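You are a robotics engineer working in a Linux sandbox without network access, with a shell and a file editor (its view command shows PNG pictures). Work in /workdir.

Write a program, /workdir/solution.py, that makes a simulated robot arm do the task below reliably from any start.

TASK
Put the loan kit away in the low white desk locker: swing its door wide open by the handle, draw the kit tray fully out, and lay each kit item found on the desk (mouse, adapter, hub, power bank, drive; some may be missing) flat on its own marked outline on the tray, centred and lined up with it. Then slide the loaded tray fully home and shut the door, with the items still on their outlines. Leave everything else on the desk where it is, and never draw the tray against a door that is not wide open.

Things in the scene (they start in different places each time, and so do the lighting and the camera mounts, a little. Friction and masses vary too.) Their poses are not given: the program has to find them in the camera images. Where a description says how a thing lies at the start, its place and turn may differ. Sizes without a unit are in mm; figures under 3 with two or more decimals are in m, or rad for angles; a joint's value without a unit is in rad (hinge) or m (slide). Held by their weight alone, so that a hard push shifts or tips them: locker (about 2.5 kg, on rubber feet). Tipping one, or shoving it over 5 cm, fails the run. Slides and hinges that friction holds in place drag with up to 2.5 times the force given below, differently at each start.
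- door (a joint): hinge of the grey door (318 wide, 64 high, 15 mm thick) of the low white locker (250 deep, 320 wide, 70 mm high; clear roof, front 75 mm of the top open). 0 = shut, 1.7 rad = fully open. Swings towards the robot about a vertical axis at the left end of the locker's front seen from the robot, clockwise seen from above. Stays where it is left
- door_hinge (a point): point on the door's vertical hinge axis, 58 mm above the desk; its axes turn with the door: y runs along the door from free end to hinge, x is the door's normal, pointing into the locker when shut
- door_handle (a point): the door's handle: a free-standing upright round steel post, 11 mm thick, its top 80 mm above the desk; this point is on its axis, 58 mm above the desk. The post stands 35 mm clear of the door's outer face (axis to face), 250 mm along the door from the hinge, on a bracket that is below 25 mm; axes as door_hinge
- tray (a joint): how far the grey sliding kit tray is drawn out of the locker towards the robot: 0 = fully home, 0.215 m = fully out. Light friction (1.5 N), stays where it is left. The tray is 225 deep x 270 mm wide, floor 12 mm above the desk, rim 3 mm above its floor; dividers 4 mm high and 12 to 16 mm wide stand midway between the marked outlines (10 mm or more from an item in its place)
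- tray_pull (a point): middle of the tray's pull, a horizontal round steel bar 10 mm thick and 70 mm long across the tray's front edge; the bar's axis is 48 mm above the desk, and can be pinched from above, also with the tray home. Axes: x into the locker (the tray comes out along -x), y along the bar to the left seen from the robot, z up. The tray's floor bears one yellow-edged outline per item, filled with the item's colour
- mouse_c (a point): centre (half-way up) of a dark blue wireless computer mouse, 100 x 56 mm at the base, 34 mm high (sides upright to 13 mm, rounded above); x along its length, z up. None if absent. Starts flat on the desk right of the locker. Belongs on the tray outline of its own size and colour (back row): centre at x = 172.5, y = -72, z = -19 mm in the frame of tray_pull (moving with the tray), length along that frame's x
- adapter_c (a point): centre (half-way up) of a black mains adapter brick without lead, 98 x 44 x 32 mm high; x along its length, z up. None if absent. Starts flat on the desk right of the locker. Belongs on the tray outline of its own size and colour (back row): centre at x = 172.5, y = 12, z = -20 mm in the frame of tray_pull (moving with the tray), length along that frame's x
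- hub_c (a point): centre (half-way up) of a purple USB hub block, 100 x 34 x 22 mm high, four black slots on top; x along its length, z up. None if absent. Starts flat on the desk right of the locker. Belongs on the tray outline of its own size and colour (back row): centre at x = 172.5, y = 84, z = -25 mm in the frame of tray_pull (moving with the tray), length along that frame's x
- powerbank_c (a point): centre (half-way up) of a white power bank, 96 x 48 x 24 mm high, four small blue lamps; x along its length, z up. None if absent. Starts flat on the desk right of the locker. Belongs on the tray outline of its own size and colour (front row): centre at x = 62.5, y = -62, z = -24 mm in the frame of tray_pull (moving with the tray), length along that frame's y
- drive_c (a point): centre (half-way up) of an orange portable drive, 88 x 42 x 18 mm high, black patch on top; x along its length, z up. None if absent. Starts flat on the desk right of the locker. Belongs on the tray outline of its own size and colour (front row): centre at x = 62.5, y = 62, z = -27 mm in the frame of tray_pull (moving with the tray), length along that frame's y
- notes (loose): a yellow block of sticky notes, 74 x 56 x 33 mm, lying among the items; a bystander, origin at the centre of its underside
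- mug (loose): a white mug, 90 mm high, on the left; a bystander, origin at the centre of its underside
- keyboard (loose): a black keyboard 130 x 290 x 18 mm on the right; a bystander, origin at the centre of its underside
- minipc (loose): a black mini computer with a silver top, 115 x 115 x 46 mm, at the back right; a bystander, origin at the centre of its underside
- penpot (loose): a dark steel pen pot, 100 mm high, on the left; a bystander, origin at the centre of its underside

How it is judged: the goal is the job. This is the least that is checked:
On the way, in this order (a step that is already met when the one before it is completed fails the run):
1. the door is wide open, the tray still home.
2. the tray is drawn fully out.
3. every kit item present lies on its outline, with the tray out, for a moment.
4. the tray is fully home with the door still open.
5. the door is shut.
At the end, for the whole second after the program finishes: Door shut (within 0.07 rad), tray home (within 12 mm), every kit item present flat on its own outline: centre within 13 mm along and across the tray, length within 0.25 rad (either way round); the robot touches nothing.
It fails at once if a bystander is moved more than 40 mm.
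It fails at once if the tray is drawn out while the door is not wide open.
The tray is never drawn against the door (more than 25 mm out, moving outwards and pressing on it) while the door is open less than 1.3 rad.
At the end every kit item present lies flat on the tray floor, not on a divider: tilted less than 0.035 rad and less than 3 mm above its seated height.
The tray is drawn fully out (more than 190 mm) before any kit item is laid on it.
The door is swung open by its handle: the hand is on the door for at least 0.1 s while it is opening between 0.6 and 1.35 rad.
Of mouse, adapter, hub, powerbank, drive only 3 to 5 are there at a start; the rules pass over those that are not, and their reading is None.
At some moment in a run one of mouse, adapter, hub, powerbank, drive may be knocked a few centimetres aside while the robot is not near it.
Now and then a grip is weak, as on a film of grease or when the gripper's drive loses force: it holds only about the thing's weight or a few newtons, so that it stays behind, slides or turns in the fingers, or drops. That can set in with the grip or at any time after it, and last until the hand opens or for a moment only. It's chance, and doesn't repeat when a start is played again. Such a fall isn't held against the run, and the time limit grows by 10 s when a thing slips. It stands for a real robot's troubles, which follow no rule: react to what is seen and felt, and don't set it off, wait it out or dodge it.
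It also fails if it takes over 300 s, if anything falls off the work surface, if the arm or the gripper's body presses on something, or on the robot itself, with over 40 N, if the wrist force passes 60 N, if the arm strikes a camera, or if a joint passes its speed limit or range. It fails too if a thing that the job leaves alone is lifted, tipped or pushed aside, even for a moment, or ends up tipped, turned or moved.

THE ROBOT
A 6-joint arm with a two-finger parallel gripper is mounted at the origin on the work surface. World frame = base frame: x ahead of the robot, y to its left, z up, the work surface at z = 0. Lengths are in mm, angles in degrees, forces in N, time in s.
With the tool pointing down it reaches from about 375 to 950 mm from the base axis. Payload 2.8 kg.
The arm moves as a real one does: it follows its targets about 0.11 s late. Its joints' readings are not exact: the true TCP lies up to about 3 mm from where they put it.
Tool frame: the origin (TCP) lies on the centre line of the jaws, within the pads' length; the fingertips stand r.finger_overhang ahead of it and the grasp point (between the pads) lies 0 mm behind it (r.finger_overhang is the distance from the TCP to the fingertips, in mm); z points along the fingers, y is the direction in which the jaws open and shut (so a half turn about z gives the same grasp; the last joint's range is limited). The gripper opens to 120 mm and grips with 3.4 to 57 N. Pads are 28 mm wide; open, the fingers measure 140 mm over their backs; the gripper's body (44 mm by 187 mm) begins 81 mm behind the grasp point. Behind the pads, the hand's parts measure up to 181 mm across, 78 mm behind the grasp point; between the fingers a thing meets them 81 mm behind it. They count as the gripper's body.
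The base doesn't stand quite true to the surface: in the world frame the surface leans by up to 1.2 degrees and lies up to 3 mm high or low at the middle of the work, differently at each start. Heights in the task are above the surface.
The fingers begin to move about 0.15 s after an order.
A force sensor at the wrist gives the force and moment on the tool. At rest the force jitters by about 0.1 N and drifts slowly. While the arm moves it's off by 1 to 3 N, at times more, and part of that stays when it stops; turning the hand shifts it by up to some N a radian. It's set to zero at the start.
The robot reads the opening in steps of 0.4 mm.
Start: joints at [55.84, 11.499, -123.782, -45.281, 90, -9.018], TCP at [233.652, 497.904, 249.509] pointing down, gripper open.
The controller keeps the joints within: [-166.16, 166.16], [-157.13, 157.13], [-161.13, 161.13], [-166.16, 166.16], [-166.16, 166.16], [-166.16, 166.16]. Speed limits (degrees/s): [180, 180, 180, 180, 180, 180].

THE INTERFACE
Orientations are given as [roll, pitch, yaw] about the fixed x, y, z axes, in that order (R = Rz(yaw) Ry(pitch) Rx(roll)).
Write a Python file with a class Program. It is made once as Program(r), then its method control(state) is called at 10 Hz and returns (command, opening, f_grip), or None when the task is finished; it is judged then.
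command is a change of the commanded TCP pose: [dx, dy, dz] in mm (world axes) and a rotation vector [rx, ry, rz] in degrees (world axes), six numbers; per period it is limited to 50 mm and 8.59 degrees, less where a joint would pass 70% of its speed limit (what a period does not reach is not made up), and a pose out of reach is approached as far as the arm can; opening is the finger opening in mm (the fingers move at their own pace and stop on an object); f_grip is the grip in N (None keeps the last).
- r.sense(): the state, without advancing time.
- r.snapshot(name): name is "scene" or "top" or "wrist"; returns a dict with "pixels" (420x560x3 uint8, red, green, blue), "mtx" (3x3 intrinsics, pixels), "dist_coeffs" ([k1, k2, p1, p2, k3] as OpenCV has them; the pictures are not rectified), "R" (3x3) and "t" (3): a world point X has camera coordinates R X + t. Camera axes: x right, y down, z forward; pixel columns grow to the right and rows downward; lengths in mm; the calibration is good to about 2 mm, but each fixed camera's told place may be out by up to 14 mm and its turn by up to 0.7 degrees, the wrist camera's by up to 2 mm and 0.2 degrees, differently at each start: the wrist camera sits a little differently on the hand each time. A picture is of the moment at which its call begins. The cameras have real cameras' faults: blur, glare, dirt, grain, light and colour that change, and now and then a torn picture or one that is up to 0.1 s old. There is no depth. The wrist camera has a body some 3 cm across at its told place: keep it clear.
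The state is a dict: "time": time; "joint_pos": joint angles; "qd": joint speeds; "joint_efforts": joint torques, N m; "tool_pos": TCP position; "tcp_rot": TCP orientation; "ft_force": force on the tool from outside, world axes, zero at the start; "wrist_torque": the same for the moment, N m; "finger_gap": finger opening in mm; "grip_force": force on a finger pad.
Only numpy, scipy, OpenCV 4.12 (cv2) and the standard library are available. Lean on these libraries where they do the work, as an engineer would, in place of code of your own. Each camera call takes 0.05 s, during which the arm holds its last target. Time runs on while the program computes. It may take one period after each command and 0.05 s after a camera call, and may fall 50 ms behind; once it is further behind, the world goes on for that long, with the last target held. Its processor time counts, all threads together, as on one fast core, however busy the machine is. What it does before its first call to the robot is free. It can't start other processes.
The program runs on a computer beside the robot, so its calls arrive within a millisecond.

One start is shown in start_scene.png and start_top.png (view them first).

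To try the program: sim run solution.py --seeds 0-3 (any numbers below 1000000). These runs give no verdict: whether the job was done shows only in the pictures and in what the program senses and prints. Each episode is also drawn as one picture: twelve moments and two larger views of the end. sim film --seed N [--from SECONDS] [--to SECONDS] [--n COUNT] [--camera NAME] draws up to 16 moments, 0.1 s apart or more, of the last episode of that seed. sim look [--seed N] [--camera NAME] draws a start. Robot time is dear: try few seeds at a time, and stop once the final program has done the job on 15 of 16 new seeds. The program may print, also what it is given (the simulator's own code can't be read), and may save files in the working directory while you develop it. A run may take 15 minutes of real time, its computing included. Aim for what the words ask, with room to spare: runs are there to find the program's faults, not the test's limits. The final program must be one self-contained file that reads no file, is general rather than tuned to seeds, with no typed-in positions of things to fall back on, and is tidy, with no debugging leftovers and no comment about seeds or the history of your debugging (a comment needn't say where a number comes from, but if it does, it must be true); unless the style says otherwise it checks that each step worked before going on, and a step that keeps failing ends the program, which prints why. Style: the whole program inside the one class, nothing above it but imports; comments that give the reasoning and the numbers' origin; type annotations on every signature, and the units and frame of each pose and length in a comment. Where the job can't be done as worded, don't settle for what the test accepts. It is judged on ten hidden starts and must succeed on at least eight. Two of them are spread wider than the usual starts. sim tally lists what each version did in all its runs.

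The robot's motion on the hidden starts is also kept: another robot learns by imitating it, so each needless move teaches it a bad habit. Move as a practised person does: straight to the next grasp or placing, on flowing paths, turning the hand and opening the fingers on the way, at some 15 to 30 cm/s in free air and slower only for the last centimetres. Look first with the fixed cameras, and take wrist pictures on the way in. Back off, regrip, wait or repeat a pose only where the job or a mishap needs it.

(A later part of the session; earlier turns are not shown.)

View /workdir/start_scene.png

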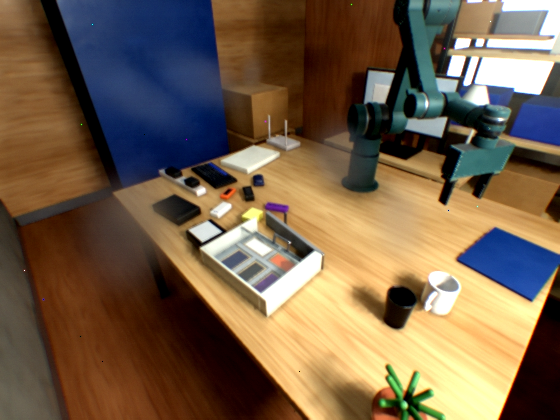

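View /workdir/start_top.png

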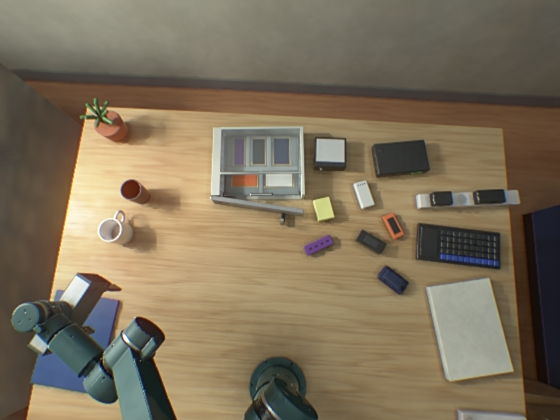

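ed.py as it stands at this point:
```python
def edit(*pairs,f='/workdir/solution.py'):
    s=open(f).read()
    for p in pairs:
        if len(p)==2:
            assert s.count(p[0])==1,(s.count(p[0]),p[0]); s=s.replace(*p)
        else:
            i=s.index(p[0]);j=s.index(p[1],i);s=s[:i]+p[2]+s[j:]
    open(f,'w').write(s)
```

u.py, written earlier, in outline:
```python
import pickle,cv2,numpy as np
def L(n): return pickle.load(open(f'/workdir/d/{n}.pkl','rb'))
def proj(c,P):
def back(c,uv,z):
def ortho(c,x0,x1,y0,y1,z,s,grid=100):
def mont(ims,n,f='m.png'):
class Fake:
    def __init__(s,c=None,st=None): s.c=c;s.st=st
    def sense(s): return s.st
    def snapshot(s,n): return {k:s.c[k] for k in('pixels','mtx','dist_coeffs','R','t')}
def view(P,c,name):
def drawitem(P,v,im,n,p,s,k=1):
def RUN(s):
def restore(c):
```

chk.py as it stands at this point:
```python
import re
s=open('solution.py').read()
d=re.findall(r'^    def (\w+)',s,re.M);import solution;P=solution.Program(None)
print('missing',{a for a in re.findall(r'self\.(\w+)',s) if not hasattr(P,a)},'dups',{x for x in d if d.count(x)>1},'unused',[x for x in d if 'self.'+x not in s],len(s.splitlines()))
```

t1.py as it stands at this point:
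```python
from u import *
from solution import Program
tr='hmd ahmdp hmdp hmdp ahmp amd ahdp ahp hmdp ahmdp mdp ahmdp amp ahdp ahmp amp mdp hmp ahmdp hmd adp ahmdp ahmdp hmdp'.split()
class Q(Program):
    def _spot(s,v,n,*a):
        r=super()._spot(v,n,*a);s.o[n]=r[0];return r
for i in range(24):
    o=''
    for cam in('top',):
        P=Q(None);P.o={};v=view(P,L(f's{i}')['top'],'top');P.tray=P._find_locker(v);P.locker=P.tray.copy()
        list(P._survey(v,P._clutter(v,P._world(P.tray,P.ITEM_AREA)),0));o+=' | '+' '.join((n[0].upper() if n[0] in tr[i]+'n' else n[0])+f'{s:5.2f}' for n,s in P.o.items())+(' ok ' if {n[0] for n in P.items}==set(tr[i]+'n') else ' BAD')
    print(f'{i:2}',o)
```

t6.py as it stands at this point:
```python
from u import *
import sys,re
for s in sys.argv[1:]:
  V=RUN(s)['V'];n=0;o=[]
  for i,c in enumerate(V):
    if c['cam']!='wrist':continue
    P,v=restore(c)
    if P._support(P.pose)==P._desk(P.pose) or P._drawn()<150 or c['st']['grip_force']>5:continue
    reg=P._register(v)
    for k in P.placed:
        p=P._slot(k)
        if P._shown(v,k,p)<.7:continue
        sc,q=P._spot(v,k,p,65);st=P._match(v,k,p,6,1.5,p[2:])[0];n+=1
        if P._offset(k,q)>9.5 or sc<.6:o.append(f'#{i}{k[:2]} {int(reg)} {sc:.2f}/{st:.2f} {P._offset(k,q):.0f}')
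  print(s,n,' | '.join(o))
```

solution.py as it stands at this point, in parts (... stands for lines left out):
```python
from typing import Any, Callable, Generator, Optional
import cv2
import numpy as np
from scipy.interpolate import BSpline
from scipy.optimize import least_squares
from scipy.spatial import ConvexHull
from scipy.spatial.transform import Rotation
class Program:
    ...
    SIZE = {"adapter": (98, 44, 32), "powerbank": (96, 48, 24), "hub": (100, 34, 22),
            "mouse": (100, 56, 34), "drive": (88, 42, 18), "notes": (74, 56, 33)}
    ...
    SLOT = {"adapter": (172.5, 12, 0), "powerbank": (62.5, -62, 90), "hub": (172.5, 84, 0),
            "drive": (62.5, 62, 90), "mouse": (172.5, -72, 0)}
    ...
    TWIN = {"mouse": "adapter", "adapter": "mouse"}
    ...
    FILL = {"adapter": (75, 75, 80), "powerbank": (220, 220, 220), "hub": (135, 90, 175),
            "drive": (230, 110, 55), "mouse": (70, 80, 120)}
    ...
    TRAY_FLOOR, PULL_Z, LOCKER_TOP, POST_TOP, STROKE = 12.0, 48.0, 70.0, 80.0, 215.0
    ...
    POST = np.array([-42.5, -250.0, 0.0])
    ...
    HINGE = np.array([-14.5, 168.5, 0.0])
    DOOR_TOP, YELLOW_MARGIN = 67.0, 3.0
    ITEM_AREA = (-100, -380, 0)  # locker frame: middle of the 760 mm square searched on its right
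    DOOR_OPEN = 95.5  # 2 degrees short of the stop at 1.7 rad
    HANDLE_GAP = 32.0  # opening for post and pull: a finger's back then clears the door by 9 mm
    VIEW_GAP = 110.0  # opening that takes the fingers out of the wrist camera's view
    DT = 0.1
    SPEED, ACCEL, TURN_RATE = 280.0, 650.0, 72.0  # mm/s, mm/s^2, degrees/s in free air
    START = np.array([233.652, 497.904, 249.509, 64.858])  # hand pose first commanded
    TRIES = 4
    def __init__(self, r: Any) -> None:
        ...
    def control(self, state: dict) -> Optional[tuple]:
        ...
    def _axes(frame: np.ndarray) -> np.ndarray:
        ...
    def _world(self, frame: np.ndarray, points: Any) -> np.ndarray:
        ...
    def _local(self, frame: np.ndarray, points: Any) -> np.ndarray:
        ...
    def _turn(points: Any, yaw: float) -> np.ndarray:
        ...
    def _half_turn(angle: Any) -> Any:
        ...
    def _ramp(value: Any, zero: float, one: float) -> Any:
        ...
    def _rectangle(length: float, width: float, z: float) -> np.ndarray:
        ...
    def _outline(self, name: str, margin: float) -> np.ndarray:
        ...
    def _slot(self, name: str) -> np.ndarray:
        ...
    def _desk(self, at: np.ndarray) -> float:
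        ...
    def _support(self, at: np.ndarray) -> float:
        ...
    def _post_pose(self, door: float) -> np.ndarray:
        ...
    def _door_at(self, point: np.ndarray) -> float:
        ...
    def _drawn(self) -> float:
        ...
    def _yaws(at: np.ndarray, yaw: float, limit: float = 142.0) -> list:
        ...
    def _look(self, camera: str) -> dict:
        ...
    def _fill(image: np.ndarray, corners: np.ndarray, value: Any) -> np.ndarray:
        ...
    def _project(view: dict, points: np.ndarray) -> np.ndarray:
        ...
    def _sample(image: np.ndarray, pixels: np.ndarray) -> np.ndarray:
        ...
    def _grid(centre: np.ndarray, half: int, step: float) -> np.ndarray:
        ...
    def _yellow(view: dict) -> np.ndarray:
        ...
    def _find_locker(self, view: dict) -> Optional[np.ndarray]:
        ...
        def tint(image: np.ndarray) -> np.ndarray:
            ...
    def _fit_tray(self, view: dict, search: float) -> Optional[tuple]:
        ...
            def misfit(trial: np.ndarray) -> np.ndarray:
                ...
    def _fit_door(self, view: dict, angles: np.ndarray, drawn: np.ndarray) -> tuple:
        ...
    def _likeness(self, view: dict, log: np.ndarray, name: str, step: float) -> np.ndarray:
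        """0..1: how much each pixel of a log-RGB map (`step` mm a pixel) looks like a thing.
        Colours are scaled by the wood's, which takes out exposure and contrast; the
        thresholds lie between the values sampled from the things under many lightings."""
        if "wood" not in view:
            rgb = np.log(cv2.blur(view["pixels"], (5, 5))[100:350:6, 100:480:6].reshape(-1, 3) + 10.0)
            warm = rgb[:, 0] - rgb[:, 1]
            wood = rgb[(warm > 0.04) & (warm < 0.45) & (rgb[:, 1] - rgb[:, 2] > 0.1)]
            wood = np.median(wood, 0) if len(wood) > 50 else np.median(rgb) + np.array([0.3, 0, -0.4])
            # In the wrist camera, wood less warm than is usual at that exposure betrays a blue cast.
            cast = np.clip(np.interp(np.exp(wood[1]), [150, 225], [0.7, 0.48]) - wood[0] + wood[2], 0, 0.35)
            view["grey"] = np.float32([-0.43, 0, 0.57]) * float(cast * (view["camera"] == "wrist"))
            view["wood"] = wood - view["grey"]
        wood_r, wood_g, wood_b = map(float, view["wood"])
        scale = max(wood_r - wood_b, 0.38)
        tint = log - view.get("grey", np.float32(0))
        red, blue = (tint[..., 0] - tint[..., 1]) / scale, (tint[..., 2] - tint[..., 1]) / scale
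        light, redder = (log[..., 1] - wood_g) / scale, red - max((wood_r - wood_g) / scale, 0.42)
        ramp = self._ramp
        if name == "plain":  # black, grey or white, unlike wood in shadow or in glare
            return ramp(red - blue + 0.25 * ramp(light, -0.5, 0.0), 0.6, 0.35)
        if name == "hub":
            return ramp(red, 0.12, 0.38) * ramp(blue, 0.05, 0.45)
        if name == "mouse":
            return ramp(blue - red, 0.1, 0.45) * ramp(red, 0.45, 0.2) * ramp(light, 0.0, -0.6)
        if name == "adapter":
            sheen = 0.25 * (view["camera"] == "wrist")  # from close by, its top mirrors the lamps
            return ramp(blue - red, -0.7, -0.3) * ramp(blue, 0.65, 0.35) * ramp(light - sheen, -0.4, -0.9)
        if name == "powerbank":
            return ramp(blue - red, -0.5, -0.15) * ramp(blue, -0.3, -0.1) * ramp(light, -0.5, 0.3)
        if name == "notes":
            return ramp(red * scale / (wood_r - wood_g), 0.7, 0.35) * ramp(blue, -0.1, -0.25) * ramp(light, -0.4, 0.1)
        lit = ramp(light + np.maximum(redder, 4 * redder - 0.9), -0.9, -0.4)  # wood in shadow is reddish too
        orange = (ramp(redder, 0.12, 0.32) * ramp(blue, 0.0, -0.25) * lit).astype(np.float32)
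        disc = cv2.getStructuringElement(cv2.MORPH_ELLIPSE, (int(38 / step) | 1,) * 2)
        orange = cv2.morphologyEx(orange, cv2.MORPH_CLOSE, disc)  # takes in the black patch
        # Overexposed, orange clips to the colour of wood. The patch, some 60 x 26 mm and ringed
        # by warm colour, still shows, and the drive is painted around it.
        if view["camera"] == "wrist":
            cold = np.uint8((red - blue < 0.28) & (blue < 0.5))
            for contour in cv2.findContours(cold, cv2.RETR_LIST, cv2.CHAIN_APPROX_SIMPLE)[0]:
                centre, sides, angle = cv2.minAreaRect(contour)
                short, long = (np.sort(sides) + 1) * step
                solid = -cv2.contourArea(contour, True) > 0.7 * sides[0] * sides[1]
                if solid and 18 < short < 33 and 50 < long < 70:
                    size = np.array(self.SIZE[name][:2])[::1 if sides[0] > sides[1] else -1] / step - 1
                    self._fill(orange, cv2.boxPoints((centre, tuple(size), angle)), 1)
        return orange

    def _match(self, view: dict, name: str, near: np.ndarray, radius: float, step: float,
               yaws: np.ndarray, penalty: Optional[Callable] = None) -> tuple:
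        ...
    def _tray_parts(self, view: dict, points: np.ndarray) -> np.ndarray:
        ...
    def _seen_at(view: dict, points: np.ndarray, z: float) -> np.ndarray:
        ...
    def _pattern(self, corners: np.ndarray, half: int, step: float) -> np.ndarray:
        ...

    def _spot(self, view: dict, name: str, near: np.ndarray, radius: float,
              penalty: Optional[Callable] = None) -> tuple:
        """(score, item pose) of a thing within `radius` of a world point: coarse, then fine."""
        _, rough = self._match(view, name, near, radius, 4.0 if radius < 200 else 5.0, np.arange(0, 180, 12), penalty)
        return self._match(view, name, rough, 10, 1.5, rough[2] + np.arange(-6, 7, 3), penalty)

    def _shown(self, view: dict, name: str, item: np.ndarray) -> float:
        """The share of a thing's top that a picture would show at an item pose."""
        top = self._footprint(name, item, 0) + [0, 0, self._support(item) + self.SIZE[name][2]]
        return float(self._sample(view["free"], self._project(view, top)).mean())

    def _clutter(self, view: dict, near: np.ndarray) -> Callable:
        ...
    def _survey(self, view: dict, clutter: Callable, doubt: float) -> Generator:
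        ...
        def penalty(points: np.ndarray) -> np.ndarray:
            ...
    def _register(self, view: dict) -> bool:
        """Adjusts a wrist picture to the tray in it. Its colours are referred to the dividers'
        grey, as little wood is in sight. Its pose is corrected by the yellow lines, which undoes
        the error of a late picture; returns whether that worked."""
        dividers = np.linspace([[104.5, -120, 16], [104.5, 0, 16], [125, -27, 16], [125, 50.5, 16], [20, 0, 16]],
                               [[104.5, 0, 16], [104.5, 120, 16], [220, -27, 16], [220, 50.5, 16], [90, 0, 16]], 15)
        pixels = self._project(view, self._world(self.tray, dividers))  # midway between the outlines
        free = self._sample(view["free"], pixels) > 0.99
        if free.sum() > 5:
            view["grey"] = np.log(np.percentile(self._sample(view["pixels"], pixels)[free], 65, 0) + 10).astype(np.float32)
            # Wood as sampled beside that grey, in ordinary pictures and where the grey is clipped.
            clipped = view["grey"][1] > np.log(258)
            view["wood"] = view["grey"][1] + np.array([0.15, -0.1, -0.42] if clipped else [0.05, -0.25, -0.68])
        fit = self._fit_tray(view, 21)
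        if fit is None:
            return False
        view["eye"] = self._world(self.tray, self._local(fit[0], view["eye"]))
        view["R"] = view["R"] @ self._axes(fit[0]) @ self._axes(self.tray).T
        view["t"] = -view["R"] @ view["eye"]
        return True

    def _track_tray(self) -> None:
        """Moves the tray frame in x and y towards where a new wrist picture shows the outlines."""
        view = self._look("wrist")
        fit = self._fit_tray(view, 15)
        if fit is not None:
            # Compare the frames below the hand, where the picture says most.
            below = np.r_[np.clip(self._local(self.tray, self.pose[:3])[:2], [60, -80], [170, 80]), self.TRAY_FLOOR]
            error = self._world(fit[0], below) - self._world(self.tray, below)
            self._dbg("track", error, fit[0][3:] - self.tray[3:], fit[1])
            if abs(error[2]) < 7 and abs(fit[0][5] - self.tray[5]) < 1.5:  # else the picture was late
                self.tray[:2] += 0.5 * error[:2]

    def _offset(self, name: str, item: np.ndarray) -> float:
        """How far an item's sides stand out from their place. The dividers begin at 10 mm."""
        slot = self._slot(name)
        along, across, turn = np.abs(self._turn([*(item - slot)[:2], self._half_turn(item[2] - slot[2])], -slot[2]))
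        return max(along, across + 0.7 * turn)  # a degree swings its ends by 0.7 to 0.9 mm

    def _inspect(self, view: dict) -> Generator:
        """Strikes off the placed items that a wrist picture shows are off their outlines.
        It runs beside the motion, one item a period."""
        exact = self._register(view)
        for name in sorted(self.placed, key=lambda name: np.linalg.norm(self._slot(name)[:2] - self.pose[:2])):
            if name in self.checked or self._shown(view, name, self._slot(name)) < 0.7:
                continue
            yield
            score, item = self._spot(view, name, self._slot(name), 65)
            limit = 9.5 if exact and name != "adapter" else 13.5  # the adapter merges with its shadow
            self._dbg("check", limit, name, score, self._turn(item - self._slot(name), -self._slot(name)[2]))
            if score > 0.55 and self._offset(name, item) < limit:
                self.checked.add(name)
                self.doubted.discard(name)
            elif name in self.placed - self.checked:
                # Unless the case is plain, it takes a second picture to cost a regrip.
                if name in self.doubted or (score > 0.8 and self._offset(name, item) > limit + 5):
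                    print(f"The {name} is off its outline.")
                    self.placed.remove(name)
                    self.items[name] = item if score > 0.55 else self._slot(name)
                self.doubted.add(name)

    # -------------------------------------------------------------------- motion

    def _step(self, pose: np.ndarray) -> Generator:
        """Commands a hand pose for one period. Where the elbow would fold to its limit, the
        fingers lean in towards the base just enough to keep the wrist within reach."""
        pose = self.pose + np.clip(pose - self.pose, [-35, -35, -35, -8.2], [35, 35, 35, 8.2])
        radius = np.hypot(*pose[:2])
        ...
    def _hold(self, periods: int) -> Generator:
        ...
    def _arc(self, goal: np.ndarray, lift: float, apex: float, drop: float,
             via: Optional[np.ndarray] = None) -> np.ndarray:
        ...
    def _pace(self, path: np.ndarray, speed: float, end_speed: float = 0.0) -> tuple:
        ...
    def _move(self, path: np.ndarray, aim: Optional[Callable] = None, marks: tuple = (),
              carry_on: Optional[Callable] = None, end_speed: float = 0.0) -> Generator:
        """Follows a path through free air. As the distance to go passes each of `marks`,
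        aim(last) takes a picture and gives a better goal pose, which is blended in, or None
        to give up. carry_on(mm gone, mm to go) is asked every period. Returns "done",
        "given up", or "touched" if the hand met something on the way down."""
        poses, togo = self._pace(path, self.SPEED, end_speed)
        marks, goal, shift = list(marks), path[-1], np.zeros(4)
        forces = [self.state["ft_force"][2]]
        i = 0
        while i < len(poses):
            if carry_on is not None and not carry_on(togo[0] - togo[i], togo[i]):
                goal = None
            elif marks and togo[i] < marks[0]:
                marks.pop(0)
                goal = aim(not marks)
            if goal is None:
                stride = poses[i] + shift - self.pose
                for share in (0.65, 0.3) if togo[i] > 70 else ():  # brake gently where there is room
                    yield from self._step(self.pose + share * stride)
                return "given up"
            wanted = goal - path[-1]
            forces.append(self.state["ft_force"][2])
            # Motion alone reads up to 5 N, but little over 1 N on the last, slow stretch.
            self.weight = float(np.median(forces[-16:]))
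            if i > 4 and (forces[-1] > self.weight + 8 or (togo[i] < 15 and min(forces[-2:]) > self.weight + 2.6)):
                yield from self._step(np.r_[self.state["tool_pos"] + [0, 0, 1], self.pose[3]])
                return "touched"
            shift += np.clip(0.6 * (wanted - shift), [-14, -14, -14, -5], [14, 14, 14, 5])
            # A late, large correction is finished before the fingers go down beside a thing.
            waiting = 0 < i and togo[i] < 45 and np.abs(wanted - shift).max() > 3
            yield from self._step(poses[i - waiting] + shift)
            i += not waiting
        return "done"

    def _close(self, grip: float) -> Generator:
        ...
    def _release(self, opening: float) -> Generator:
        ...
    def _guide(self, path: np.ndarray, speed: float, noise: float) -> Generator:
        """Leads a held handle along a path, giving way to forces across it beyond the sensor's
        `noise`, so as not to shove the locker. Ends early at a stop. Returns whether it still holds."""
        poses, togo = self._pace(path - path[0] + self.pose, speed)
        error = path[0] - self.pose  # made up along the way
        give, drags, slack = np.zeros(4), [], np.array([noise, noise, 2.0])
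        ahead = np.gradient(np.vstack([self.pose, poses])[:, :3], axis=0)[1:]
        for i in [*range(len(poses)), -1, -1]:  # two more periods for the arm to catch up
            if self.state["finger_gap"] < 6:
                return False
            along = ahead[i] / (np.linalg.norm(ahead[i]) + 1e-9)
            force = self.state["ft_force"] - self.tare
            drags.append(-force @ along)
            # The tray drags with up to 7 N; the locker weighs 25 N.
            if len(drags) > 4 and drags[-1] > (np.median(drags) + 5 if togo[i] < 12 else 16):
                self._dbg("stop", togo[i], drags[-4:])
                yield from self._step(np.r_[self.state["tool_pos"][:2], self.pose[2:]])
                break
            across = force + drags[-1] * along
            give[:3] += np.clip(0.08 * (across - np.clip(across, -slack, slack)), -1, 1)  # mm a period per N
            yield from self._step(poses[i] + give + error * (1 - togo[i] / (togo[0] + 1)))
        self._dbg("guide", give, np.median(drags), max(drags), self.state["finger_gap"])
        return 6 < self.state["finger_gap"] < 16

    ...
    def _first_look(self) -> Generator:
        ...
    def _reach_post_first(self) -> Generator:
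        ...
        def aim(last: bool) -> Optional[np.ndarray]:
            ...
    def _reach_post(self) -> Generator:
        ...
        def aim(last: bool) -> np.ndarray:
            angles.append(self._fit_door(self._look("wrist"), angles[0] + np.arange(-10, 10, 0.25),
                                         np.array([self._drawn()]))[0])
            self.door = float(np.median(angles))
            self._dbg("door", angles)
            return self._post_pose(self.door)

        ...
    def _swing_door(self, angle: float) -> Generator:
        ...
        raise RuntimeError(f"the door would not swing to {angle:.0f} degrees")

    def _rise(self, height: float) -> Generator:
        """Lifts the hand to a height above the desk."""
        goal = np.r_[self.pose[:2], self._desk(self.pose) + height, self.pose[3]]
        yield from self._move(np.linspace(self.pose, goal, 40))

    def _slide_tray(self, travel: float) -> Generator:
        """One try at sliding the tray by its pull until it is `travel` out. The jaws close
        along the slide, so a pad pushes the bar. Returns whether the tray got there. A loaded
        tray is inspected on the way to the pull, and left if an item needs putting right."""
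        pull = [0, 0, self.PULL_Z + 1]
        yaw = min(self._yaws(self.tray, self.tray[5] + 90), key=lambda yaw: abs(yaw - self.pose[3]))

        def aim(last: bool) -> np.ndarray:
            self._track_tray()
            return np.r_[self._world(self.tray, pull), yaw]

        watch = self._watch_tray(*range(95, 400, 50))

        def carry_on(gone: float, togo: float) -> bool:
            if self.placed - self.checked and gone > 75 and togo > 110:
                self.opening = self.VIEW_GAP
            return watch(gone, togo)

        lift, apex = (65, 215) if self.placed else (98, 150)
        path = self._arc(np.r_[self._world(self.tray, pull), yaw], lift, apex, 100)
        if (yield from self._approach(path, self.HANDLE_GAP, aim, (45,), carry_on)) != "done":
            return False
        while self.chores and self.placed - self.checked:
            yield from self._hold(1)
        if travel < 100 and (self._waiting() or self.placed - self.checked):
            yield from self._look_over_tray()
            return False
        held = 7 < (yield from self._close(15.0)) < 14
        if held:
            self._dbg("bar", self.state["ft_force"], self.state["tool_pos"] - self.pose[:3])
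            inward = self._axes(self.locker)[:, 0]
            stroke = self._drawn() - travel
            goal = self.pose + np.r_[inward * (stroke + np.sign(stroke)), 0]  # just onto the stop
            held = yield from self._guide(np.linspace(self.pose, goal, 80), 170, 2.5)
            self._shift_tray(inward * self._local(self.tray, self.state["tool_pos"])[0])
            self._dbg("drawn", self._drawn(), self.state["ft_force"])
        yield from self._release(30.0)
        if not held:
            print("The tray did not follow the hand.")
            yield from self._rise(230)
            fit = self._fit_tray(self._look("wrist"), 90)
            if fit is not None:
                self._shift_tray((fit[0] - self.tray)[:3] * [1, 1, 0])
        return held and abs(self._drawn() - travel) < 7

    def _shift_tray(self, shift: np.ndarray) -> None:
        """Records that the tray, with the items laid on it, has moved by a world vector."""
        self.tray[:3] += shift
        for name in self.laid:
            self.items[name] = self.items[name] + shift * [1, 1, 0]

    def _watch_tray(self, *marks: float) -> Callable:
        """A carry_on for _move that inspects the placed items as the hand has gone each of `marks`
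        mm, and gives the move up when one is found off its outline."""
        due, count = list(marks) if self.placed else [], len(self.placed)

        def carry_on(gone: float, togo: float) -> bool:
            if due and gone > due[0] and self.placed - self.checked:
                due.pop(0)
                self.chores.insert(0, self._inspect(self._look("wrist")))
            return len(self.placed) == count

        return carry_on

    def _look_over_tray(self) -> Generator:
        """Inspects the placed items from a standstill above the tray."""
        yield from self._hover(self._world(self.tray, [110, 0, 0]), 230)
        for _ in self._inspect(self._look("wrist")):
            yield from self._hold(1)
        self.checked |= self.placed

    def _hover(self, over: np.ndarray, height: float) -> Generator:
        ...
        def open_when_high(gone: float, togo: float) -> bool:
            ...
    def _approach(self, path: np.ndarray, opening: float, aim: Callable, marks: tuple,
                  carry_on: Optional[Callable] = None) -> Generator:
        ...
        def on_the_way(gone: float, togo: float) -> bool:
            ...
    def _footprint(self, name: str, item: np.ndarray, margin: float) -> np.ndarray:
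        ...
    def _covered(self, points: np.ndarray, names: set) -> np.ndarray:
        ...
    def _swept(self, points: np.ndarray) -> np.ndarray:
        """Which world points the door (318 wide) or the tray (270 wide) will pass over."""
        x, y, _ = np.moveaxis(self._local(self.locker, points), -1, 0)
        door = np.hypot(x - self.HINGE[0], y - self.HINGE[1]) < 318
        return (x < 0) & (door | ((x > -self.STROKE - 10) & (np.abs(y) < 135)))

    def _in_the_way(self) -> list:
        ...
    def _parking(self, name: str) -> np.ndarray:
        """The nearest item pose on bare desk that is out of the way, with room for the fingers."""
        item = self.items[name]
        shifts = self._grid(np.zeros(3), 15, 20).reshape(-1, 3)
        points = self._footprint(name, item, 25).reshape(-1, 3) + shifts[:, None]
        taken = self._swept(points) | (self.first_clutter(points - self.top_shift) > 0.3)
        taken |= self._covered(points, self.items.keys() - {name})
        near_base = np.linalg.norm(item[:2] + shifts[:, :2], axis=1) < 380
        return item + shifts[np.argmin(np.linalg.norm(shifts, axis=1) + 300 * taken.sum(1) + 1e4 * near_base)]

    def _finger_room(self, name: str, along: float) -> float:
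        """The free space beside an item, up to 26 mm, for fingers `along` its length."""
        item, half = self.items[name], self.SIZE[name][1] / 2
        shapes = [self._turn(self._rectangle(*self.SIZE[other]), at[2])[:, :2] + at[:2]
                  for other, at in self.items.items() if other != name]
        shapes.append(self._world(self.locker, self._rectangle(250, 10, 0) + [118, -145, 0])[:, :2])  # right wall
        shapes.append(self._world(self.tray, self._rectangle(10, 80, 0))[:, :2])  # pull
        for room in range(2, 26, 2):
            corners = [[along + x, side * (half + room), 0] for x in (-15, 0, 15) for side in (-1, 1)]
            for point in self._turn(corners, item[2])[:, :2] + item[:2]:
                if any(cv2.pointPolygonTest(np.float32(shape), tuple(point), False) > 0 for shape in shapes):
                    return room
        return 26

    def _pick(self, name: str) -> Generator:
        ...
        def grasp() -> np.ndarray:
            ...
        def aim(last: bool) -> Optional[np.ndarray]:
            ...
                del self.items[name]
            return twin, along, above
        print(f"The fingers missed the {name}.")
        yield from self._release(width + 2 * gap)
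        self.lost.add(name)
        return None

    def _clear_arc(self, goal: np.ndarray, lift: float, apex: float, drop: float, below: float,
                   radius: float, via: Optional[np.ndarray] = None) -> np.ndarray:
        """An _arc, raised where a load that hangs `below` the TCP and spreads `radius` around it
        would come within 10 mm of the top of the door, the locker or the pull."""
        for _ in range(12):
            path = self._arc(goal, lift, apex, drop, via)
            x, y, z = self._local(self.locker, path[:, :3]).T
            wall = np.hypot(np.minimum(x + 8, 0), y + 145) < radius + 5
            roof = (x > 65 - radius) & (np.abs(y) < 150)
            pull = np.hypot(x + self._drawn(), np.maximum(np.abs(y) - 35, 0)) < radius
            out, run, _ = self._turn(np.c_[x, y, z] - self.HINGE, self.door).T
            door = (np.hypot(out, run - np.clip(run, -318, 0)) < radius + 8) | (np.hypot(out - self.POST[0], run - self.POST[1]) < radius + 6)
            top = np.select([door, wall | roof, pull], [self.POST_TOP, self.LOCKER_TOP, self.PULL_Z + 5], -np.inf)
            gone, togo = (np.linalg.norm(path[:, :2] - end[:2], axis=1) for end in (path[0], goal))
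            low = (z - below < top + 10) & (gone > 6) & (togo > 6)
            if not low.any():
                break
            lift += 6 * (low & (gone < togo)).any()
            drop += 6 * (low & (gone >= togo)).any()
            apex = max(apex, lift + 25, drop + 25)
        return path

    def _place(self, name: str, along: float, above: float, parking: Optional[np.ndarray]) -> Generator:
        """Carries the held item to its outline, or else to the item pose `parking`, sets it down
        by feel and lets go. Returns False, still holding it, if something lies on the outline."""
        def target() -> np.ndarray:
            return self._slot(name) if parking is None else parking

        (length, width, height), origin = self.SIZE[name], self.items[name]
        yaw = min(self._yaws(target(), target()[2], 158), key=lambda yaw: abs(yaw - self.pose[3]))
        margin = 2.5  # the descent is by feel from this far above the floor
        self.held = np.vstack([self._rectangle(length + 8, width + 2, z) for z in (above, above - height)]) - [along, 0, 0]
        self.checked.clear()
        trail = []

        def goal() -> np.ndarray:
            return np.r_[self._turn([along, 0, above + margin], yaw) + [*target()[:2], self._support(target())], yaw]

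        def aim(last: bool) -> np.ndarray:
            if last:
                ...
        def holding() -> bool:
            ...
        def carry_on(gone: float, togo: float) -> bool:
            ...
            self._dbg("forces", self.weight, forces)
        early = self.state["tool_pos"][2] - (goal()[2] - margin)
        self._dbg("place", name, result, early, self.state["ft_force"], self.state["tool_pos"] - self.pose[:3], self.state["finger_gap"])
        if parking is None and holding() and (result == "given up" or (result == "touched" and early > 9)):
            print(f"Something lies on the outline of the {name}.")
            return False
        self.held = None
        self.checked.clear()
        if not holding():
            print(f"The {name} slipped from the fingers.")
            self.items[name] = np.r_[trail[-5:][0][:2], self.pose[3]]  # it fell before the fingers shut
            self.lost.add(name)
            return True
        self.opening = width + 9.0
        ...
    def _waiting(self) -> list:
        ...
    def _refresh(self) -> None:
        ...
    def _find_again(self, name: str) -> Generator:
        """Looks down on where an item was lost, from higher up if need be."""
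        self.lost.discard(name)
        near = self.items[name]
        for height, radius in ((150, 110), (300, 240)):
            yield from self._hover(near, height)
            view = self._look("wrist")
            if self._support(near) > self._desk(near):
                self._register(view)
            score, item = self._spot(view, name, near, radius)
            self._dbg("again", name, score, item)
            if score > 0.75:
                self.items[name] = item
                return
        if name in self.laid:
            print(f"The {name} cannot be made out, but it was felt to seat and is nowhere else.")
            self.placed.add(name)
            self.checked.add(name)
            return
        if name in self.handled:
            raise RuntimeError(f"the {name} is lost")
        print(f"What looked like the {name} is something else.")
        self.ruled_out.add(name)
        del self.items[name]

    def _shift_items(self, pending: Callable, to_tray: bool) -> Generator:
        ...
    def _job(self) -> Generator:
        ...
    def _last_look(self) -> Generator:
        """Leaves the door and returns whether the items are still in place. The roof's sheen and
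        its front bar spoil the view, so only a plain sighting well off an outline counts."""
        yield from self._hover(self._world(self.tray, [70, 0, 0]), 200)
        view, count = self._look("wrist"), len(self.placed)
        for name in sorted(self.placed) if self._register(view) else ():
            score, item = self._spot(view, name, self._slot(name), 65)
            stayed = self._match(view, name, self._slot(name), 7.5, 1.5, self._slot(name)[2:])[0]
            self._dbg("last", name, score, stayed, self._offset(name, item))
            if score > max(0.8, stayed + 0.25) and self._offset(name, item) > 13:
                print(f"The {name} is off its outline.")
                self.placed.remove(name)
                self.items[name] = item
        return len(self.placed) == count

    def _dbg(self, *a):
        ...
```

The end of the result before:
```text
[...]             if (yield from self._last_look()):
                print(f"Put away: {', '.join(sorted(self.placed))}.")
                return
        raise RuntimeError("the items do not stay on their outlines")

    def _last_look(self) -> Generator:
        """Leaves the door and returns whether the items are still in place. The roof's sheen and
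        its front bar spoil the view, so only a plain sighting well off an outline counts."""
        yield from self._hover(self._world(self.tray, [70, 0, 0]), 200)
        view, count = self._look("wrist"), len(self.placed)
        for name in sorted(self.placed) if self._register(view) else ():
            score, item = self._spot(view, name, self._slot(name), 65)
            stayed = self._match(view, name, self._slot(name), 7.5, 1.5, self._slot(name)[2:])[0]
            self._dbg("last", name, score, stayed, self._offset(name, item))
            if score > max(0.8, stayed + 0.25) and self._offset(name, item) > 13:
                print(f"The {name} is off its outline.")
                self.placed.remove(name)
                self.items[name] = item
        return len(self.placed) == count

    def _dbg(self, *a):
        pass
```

```bash
cd /workdir; python3 - <<'E'
from ed import edit
edit(
('''            return ramp(blue - red, -0.7, -0.3) * ramp(blue, 0.65, 0.35) * ramp(light - sheen, -0.4, -0.9)
''','''            neutral = ramp(blue - red, -0.7, -0.3) * ramp(blue, 0.65, 0.35) * ramp(np.minimum(red, blue), 0.3, 0.15)
            return neutral * ramp(light - sheen, -0.4, -0.9)
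'''),
('''            return ramp(blue - red, 0.1, 0.45) * ramp(red, 0.45, 0.2) * ramp(light, 0.0, -0.6)
        if name == "adapter":
            sheen = 0.25 * (view["camera"] == "wrist")  # from close by, its top mirrors the lamps
''','''            return ramp(blue - red, 0.1, 0.45) * ramp(red, 0.45, 0.2) * ramp(light - sheen, 0.0, -0.6)
        if name == "adapter":
'''),
('''        ramp = self._ramp
''','''        ramp = self._ramp
        sheen = 0.25 * (view["camera"] == "wrist")  # from close by, dark tops mirror the lamps
'''),
('    def _shown(','''    def _sight(self, view: dict, name: str, near: np.ndarray, radius: float) -> tuple:
        """_spot for an item in a wrist picture. Places count for less the farther they are from
        `near`, and much less where another item lies or in the shadow beside the open door."""
        def penalty(points: np.ndarray) -> np.ndarray:
            unlikely = self._covered(points * [1, 1, 0], self.items.keys() - {name})
            unlikely |= self._local(self.tray, points)[..., 1] > 140
            return 0.5 * unlikely + 0.001 * np.linalg.norm(points[..., :2] - near[:2], axis=-1)

        score, item = self._spot(view, name, near, radius, penalty)
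        if score < 0.9 and name in self.TWIN and name not in self.handled:
            return max((score, item), self._spot(view, self.TWIN[name], near, 40, penalty), key=lambda match: match[0])
        if name == "adapter" and self._support(item) > self._desk(item):
            item = self._centre_on_label(view, item)
        return score, item

    def _centre_on_label(self, view: dict, item: np.ndarray) -> np.ndarray:
        """Refines the adapter's item pose. On the grey tray its silhouette merges with its shadow,
        but the faint edges of its top and of its label (50 x 25 mm in the pictures) do not."""
        centre = np.r_[item[:2], self._support(item) + self.SIZE["adapter"][2]]
        pattern = np.zeros((43, 97, 2), np.float32)  # weights for edges across, and along, its length
        for x, y, weight in ((25, 12, 1.0), (47, 20, 0.6)):
            pattern[21 - y:22 + y, [48 - x, 48 + x], 0] += weight / (4 * y)
            pattern[[21 - y, 21 + y], 48 - x:49 + x, 1] += weight / (4 * x)
        pattern -= pattern.mean((0, 1))  # the rest of the top is smooth
        best = (-np.inf, item)
        for yaw in item[2] + np.arange(-6, 7, 3):
            grid = self._turn(self._grid(np.zeros(3), 64, 1)[27:-27], yaw) + centre
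            log = np.log(cv2.GaussianBlur(self._sample(view["smooth"], self._project(view, grid)).mean(2), (0, 0), 0.8) + 10)
            gy, gx = np.gradient(log)
            edges = np.abs(np.dstack([cv2.blur(gx, (1, 7)), cv2.blur(gy, (7, 1))]))
            _, score, _, (col, row) = cv2.minMaxLoc(cv2.matchTemplate(edges / (edges + 0.015), pattern, cv2.TM_CCORR))
            if score > best[0]:
                best = (score, np.r_[grid[row + 21, col + 48, :2], yaw])
        return best[1]

    def _shown('''),
('    def _inspect(','    # -------------------------------------------------------------------- motion','''    def _inspect(self, view: dict) -> Generator:
        """Strikes off the placed items that a wrist picture shows are off their outlines.
        It runs beside the motion, one item a period."""
        limit = 7.5 if self._register(view) else 13.0
        for name in sorted(self.placed, key=lambda name: np.linalg.norm(self._slot(name)[:2] - self.pose[:2])):
            if name not in self.placed - self.checked or self._shown(view, name, self._slot(name)) < 0.7:
                continue
            yield
            score, item = self._sight(view, name, self._slot(name), 65)
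            self._dbg("check", limit, name, score, self._turn(item - self._slot(name), -self._slot(name)[2]))
            if score > 0.5 and self._offset(name, item) < limit:
                self.checked.add(name)
                self.doubted.discard(name)
            elif name in self.placed - self.checked:
                # Unless the case is plain, it takes a second picture to cost a regrip.
                if name in self.doubted or (score > 0.8 and self._offset(name, item) > limit + 6):
                    print(f"The {name} is off its outline.")
                    self.placed.remove(name)
                    self.items[name] = item if score > 0.5 else self._slot(name)
                self.doubted.add(name)

'''),
('waiting = 0 < i and togo[i] < 45 and np.abs(wanted - shift).max() > 3','waiting = 0 < i and togo[i] < 75 and np.abs(wanted - shift).max() > (3 if togo[i] < 45 else 10)'),
('''        for i in [*range(len(poses)), -1, -1]:  # two more periods for the arm to catch up
''','''        for tick in range(len(poses) + 6):
            i = min(tick, len(poses) - 1)
'''),
('''            across = force + drags[-1] * along
''','''            if tick > len(poses):  # under load the joints' friction leaves the arm some mm short
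                short = (path[-1, :3] - self.state["tool_pos"]) @ along
                if short < 2.5:
                    break
                give[:3] += along * min(0.25 * short, 1.5)
            across = force + drags[-1] * along
'''),
('''            self.door = float(np.median(angles))
''','''            if last and abs(np.median(angles) - self.door) > 1.5:  # else the hand's memory is better
                self.door = float(np.median(angles))
'''),
('    def _slide_tray(','        held = 7 <','''    def _slide_tray(self, travel: float) -> Generator:
        """One try at sliding the tray by its pull until it is `travel` out. The jaws close
        along the slide, so a pad pushes the bar. Returns whether the tray got there. Before it
        goes home the tray is inspected, as late as the view allows, and left if an item is amiss."""
        homeward = travel < self.STROKE / 2
        pull = [1 if homeward else -1, 0, self.PULL_Z + 1]  # closing jaws ease it off its stop
        yaw = min(self._yaws(self.tray, self.tray[5] + 90), key=lambda yaw: abs(yaw - self.pose[3]))
        looks = [215, 165, 120] if homeward else []  # mm to go

        def aim(last: bool) -> np.ndarray:
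            self._track_tray()
            return np.r_[self._world(self.tray, pull), yaw]

        def carry_on(gone: float, togo: float) -> bool:
            if homeward and gone > 75 and togo > 110:
                self.opening = self.VIEW_GAP
            if looks and togo < looks[0]:
                if looks.pop(0) == 120:
                    self.chores.append(self._inspect_again(self._look("wrist")))
                else:
                    self.chores.append(self._inspect(self._look("wrist")))
            return not (homeward and self._waiting())

        self.checked.clear()
        lift, apex = (65, 225) if homeward else (98, 150)
        path = self._arc(np.r_[self._world(self.tray, pull), yaw], lift, apex, 100)
        if (yield from self._approach(path, self.HANDLE_GAP, aim, (45,), carry_on)) != "done":
            return False
        while homeward and self.chores:
            yield from self._hold(1)
        if homeward and not self._waiting() and self.placed - self.checked:
            yield from self._look_over_tray()
            return False
        if homeward and self._waiting():
            return False
'''),
('''                if looks.pop(0) == 120:
''','''            return not (homeward''','''                looks.pop(0)
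                self.chores.append(self._inspect(self._look("wrist"), afresh=not looks))
'''),
('def _inspect(self, view: dict)','def _inspect(self, view: dict, afresh: bool = False)'),
('''off their outlines.
        It runs beside the motion, one item a period.''','''off their outlines: those
        not checked yet, or all if `afresh`. It runs beside the motion, one item a period.'''),
('''            if name not in self.placed - self.checked or self._shown(view, name, self._slot(name)) < 0.7:
                continue
''','''            if (name in self.checked and not afresh) or self._shown(view, name, self._slot(name)) < 0.7:
                continue
'''),
('''            elif name in self.placed - self.checked:
''','''            elif name in self.placed:
'''),
('''            stroke = self._drawn() - travel
            goal = self.pose + np.r_[inward * (stroke + np.sign(stroke)), 0]  # just onto the stop
''','''            goal = self.pose + np.r_[inward * (self._drawn() - travel), 0]
'''),
('''            if fit is not None:
                self._shift_tray((fit[0] - self.tray)[:3] * [1, 1, 0])
        return held and abs(self._drawn() - travel) < 7''','''            if fit is None:
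                raise RuntimeError("the tray is not where it should be")
            self._shift_tray((fit[0] - self.tray)[:3] * [1, 1, 0])
        return held and abs(self._drawn() - travel) < 8'''),
('    def _watch_tray(','    def _look_over_tray',''),
('''        for _ in self._inspect(self._look("wrist")):
            yield from self._hold(1)
        self.checked |= self.placed
''','''        self.doubted |= self.placed  # this picture alone decides
        for _ in self._inspect(self._look("wrist"), afresh=True):
            yield from self._hold(1)
        self.checked |= self.placed
'''),
('''        self.checked.clear()
        lift, apex''','''        lift, apex'''),
('x > -self.STROKE - 10','x > -self.STROKE'),
('''        taken |= self._covered(points, self.items.keys() - {name})
''','''        taken |= self._covered(points, self.items.keys() - {name}) | (self._local(self.locker, points)[..., 1] > -150)
'''),
('    def _finger_room(','    def _clear_arc','''    def _skyline(self, points: np.ndarray, radius: float) -> np.ndarray:
        """Height above the desk of the door, post, locker or pull within `radius` of world points."""
        local = self._local(self.locker, points)
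        x, y, _ = np.moveaxis(local, -1, 0)
        walls = np.hypot(np.minimum(x + 8, 0), np.minimum(np.abs(y + 145) - 5, np.abs(y - 155) - 15).clip(0)) <= radius
        roof = (x > 65 - radius) & (np.abs(y) < 150)
        pull = np.hypot(x + self._drawn(), np.maximum(np.abs(y) - 35, 0)) < radius + 5
        out, run, _ = np.moveaxis(self._turn(local - self.HINGE, self.door), -1, 0)
        door = np.hypot(out, run - np.clip(run, -311, 0)) < radius + 8
        post = np.hypot(out - self.POST[0], run - self.POST[1]) < radius + 6
        return np.select([post, door | walls | roof, pull], [self.POST_TOP, self.LOCKER_TOP, self.PULL_Z + 5], -np.inf)

    def _finger_room(self, name: str, turn: float, along: float) -> float:
        """The free space, up to 26 mm, for fingers on an item's sides (`turn` 0) or ends (90),
        `along` mm from its centre."""
        item, half = self.items[name], self.SIZE[name][0 if turn else 1] / 2
        rooms = np.arange(2, 26, 2)
        corners = [[[along + x, side * (half + room), 0] for x in (-15, 0, 15) for side in (-1, 1)] for room in rooms]
        points = self._turn(corners, item[2] + turn) + [item[0], item[1], 0]
        blocked = self._skyline(points, 2) > self._support(item) - self._desk(item) + 5
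        blocked |= self._covered(points, self.items.keys() - {name})
        return float(np.r_[rooms[blocked.any(1)], 26][0])

    def _pick(self, name: str) -> Generator:
        """Grips an item across its middle, or off centre or by its ends if neighbours crowd it.
        Returns None, or the hold: (its name, the hand's turn from its length, the TCP's offset
        from its centre along the hand's x, the TCP's height above its underside)."""
        grasps = [(0, along) for along in (0, -8, 8, -16, 16, -24, 24)] + [(90, 0)]
        turn, along = max(grasps, key=lambda g: min(self._finger_room(name, *g), 20) - g[0] / 18 - abs(g[1]) / 6)
        room, width = self._finger_room(name, turn, along), self.SIZE[name][0 if turn else 1]
        opening = width + 2 * np.clip(room - 14, 4, 10)  # a finger is 10 mm thick
        first, slot = self.items[name], self._slot(name)
        yaw = min(self._yaws(first, first[2] + turn), key=lambda yaw: abs(yaw - self.pose[3])
                  + min(abs(yaw - end) for end in self._yaws(slot, slot[2] + turn)))
        offset = along * np.cos(np.radians(yaw - first[2] - turn))
        base = self._support(first) - self._desk(first)
        seen, on_tray, placed = [], 0 < base < 20, len(self.placed)
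        # Pads on the upright sides, and fingertips that will clear the tray's 4 mm dividers,
        # even if the item now lies on one.
        above = self.r.finger_overhang + (6.0 if name in ("mouse", "drive") else 8.5) + 2.0 * on_tray
        looks = [95] if self.placed - self.checked else []  # mm gone

        def grasp() -> np.ndarray:
            item = self.items[name]
            hand = yaw + self._half_turn(item[2] + turn - yaw)
            return np.r_[self._turn([offset, 0, above], hand) + [item[0], item[1], self._support(item)], hand]

        def aim(last: bool) -> Optional[np.ndarray]:
            view = self._look("wrist")
            exact = on_tray and self._register(view)
            score, item = self._sight(view, name, self.items[name], 60 if seen else 90)
            self._dbg("aim", name, score, item, self._shown(view, name, item), exact)
            if score > 0.65 and self._shown(view, name, item) > 0.6:
                if exact and name in self.laid and self._offset(name, item) < 5.5:  # a false alarm
                    self.placed.add(name)
                    self.checked.add(name)
                    self.items[name] = item
                    return None
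                seen.append(np.r_[item[:2], first[2] + self._half_turn(item[2] - first[2])])
                self.items[name] = np.median(seen, 0) if len(seen) > 2 else seen[-1]
                if self._finger_room(name, turn, along) < min(room - 4, (opening - width) / 2 + 10):
                    return None  # it lies closer to a neighbour than was thought: plan anew
            if last and not seen:
                self.lost.add(name)
                return None
            return grasp()

        def carry_on(gone: float, togo: float) -> bool:
            if looks and gone > looks[0]:  # rising from the tray: is the last item in its place?
                looks.pop()
                self.chores.insert(0, self._inspect(self._look("wrist")))
            return len(self.placed) == placed or on_tray

        path = self._clear_arc(grasp(), 68, base + 150, base + 70, self.r.finger_overhang, opening / 2 + 15)
        result = yield from self._approach(path, opening, aim, (122, 84, 52), carry_on)
        self._dbg("pick", name, result, turn, along, opening, self.state["ft_force"])
        if result == "touched":
            tips = self.state["tool_pos"][2] - self.r.finger_overhang - self._support(self.items[name])
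            if tips > 11:  # on top of something
                self.lost.add(name)
                return None
            yield from self._step(self.pose + [0, 0, 4, 0])
            above = self.r.finger_overhang + 5
        elif result != "done":
            return None
        closed = yield from self._close(25.0)
        self._dbg("closed", closed, self.state["grip_force"], self.state["ft_force"], self.state["tool_pos"] - self.pose[:3])
        if abs(closed - width) < 5:
            return name, turn, offset, above
        twin = self.TWIN.get(name)
        if twin and not {name, twin} & self.handled and abs(closed - self.SIZE[twin][1]) < 2:
            self.items[name], self.items[twin] = self.items.get(twin), self.items[name]
            if self.items[name] is None:
                del self.items[name]
            return twin, turn, offset, above
        print(f"The fingers missed the {name}.")
        yield from self._release(opening)
        self.lost.add(name)
        return None

'''),
('''            x, y, z = self._local(self.locker, path[:, :3]).T
''','''            gone, togo =''','''            z, top = self._local(self.locker, path[:, :3])[:, 2], self._skyline(path[:, :3], radius)
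'''),
('name: str, along: float, above: float, parking','name: str, turn: float, along: float, above: float, parking'),
('''        yaw = min(self._yaws(target(), target()[2], 158)''','''        length, width = (width, length) if turn else (length, width)  # along the hand's x and y
        yaw = min(self._yaws(target(), target()[2] + turn, 158)'''),
('score, item = self._spot(view, name, near, radius)\n            self._dbg("again"','score, item = self._sight(view, name, near, radius)\n            self._dbg("again"'),
('''            if score > 0.75:
''','''            if score > 0.7:
'''),
('''[70, 0, 0]), 200)''','''[105, -40, 0]), 220)'''),
('''            score, item = self._spot(view, name, self._slot(name), 65)
            stayed = self._match(view, name, self._slot(name), 7.5,''','''            score, item = self._sight(view, name, self._slot(name), 55)
            stayed = self._match(view, name, self._slot(name), 4.5,'''),
('score > max(0.8, stayed + 0.25) and self._offset(name, item) > 13','score > max(0.65, stayed + 0.1) and self._offset(name, item) > 11'),
)
edit(("P._spot(v,k,p,65)","P._sight(v,k,p,65)"),f='u.py')
E
cat > t6.py <<'E'
from u import *
import sys,re
A={}
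for s in sys.argv[1:]:
  V=RUN(s)['V'];n=0;o=[]
  for i,c in enumerate(V[:67] if s=='9' else V[:-3]):
    if c['cam']!='wrist':continue
    P,v=restore(c);P.measured=True;P.handled=set(P.SLOT)
    if c['st']['grip_force']>5 or P.pose[2]<80 or not P.placed or not P._register(v):continue
    for k in P.placed:
        p=P._slot(k)
        if P._shown(v,k,p)<.7:continue
        sc,q=P._sight(v,k,p,65);st=P._match(v,k,p,4.5,1.5,p[2:])[0];n+=1;G=P._drawn()<100;A.setdefault((k,G),[]).append((sc,P._offset(k,q)))
        if P._offset(k,q)>7.5 or sc<.5:o.append(f'#{i}{k[:2]}{"G"*G} {sc:.2f}/{st:.2f} {P._offset(k,q):.0f}')
  print(s,n,' | '.join(o))
for k in sorted(A):print(k,len(A[k]),np.percentile(A[k],[10,50,80],0).T.ravel())
E
python3 chk.py; python3 t1.py | grep BAD; python3 t6.py 0 1 3 4 5 6 7 20 $(seq 8 15)
```

```text
missing set() dups set() unused ['__init__', 'control'] 1283
23  | a 0.42 P 1.31 H 1.24 M 0.25 D 0.93 N 1.36 BAD
0 13 #35drG 0.01/-0.26 49
1 64 #48hu 0.86/0.70 29 | #49hu 0.99/0.68 29 | #50hu 0.91/0.67 29 | #60mo 0.74/0.66 8 | #65hu 1.31/1.03 16 | #66mo 1.48/1.44 8 | #66hu 1.25/1.03 14 | #67hu 1.23/1.04 16 | #71mo 0.98/0.89 8 | #72mo 0.96/0.86 8 | #83mo 1.11/1.05 8
3 29 #40dr 1.56/1.23 19
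4 21 
5 9 
6 31 #27ad 0.67/0.47 10 | #35ad 0.93/0.87 10
7 12 #32huG 1.21/1.02 10
20 14 
8 15 
9 56 #45dr 0.86/0.80 48 | #62huG 0.54/1.18 35 | #62moG 0.36/0.36 1
10 16 #29po 0.98/0.33 12 | #30po 1.10/0.74 8 | #31po 1.16/0.87 10 | #32po 1.30/1.03 10 | #35poG 1.18/0.96 10
11 41 #35po 1.35/0.90 13 | #36po 1.02/0.66 13 | #43po 1.03/0.38 16 | #55ad 0.64/0.87 26 | #55mo 0.92/0.95 9 | #62adG 0.81/0.90 26
12 11 
13 19 
14 17 
15 13 #36poG 1.09/0.71 17
('adapter', False) 77 [0.88 1.2  1.32 1.83 3.04 4.02]
('adapter', True) 10 [0.89 1.04 1.06 1.78 2.46 3.8 ]
('drive', False) 46 [1.02 1.22 1.38 1.18 1.85 2.94]
('drive', True) 9 [0.51 1.06 1.1  1.49 2.4  3.08]
('hub', False) 56 [0.91 1.22 1.45 0.5  1.97 2.94]
('hub', True) 10 [0.9  1.14 1.19 1.88 2.28 4.83]
('mouse', False) 78 [0.85 1.08 1.26 1.36 2.77 6.37]
('mouse', True) 1 [0.36 0.36 0.36 1.24 1.24 1.24]
('powerbank', False) 80 [0.79 1.15 1.33 1.49 2.53 4.54]
('powerbank', True) 14 [1.01 1.08 1.17 1.66 2.47 5.21]
```

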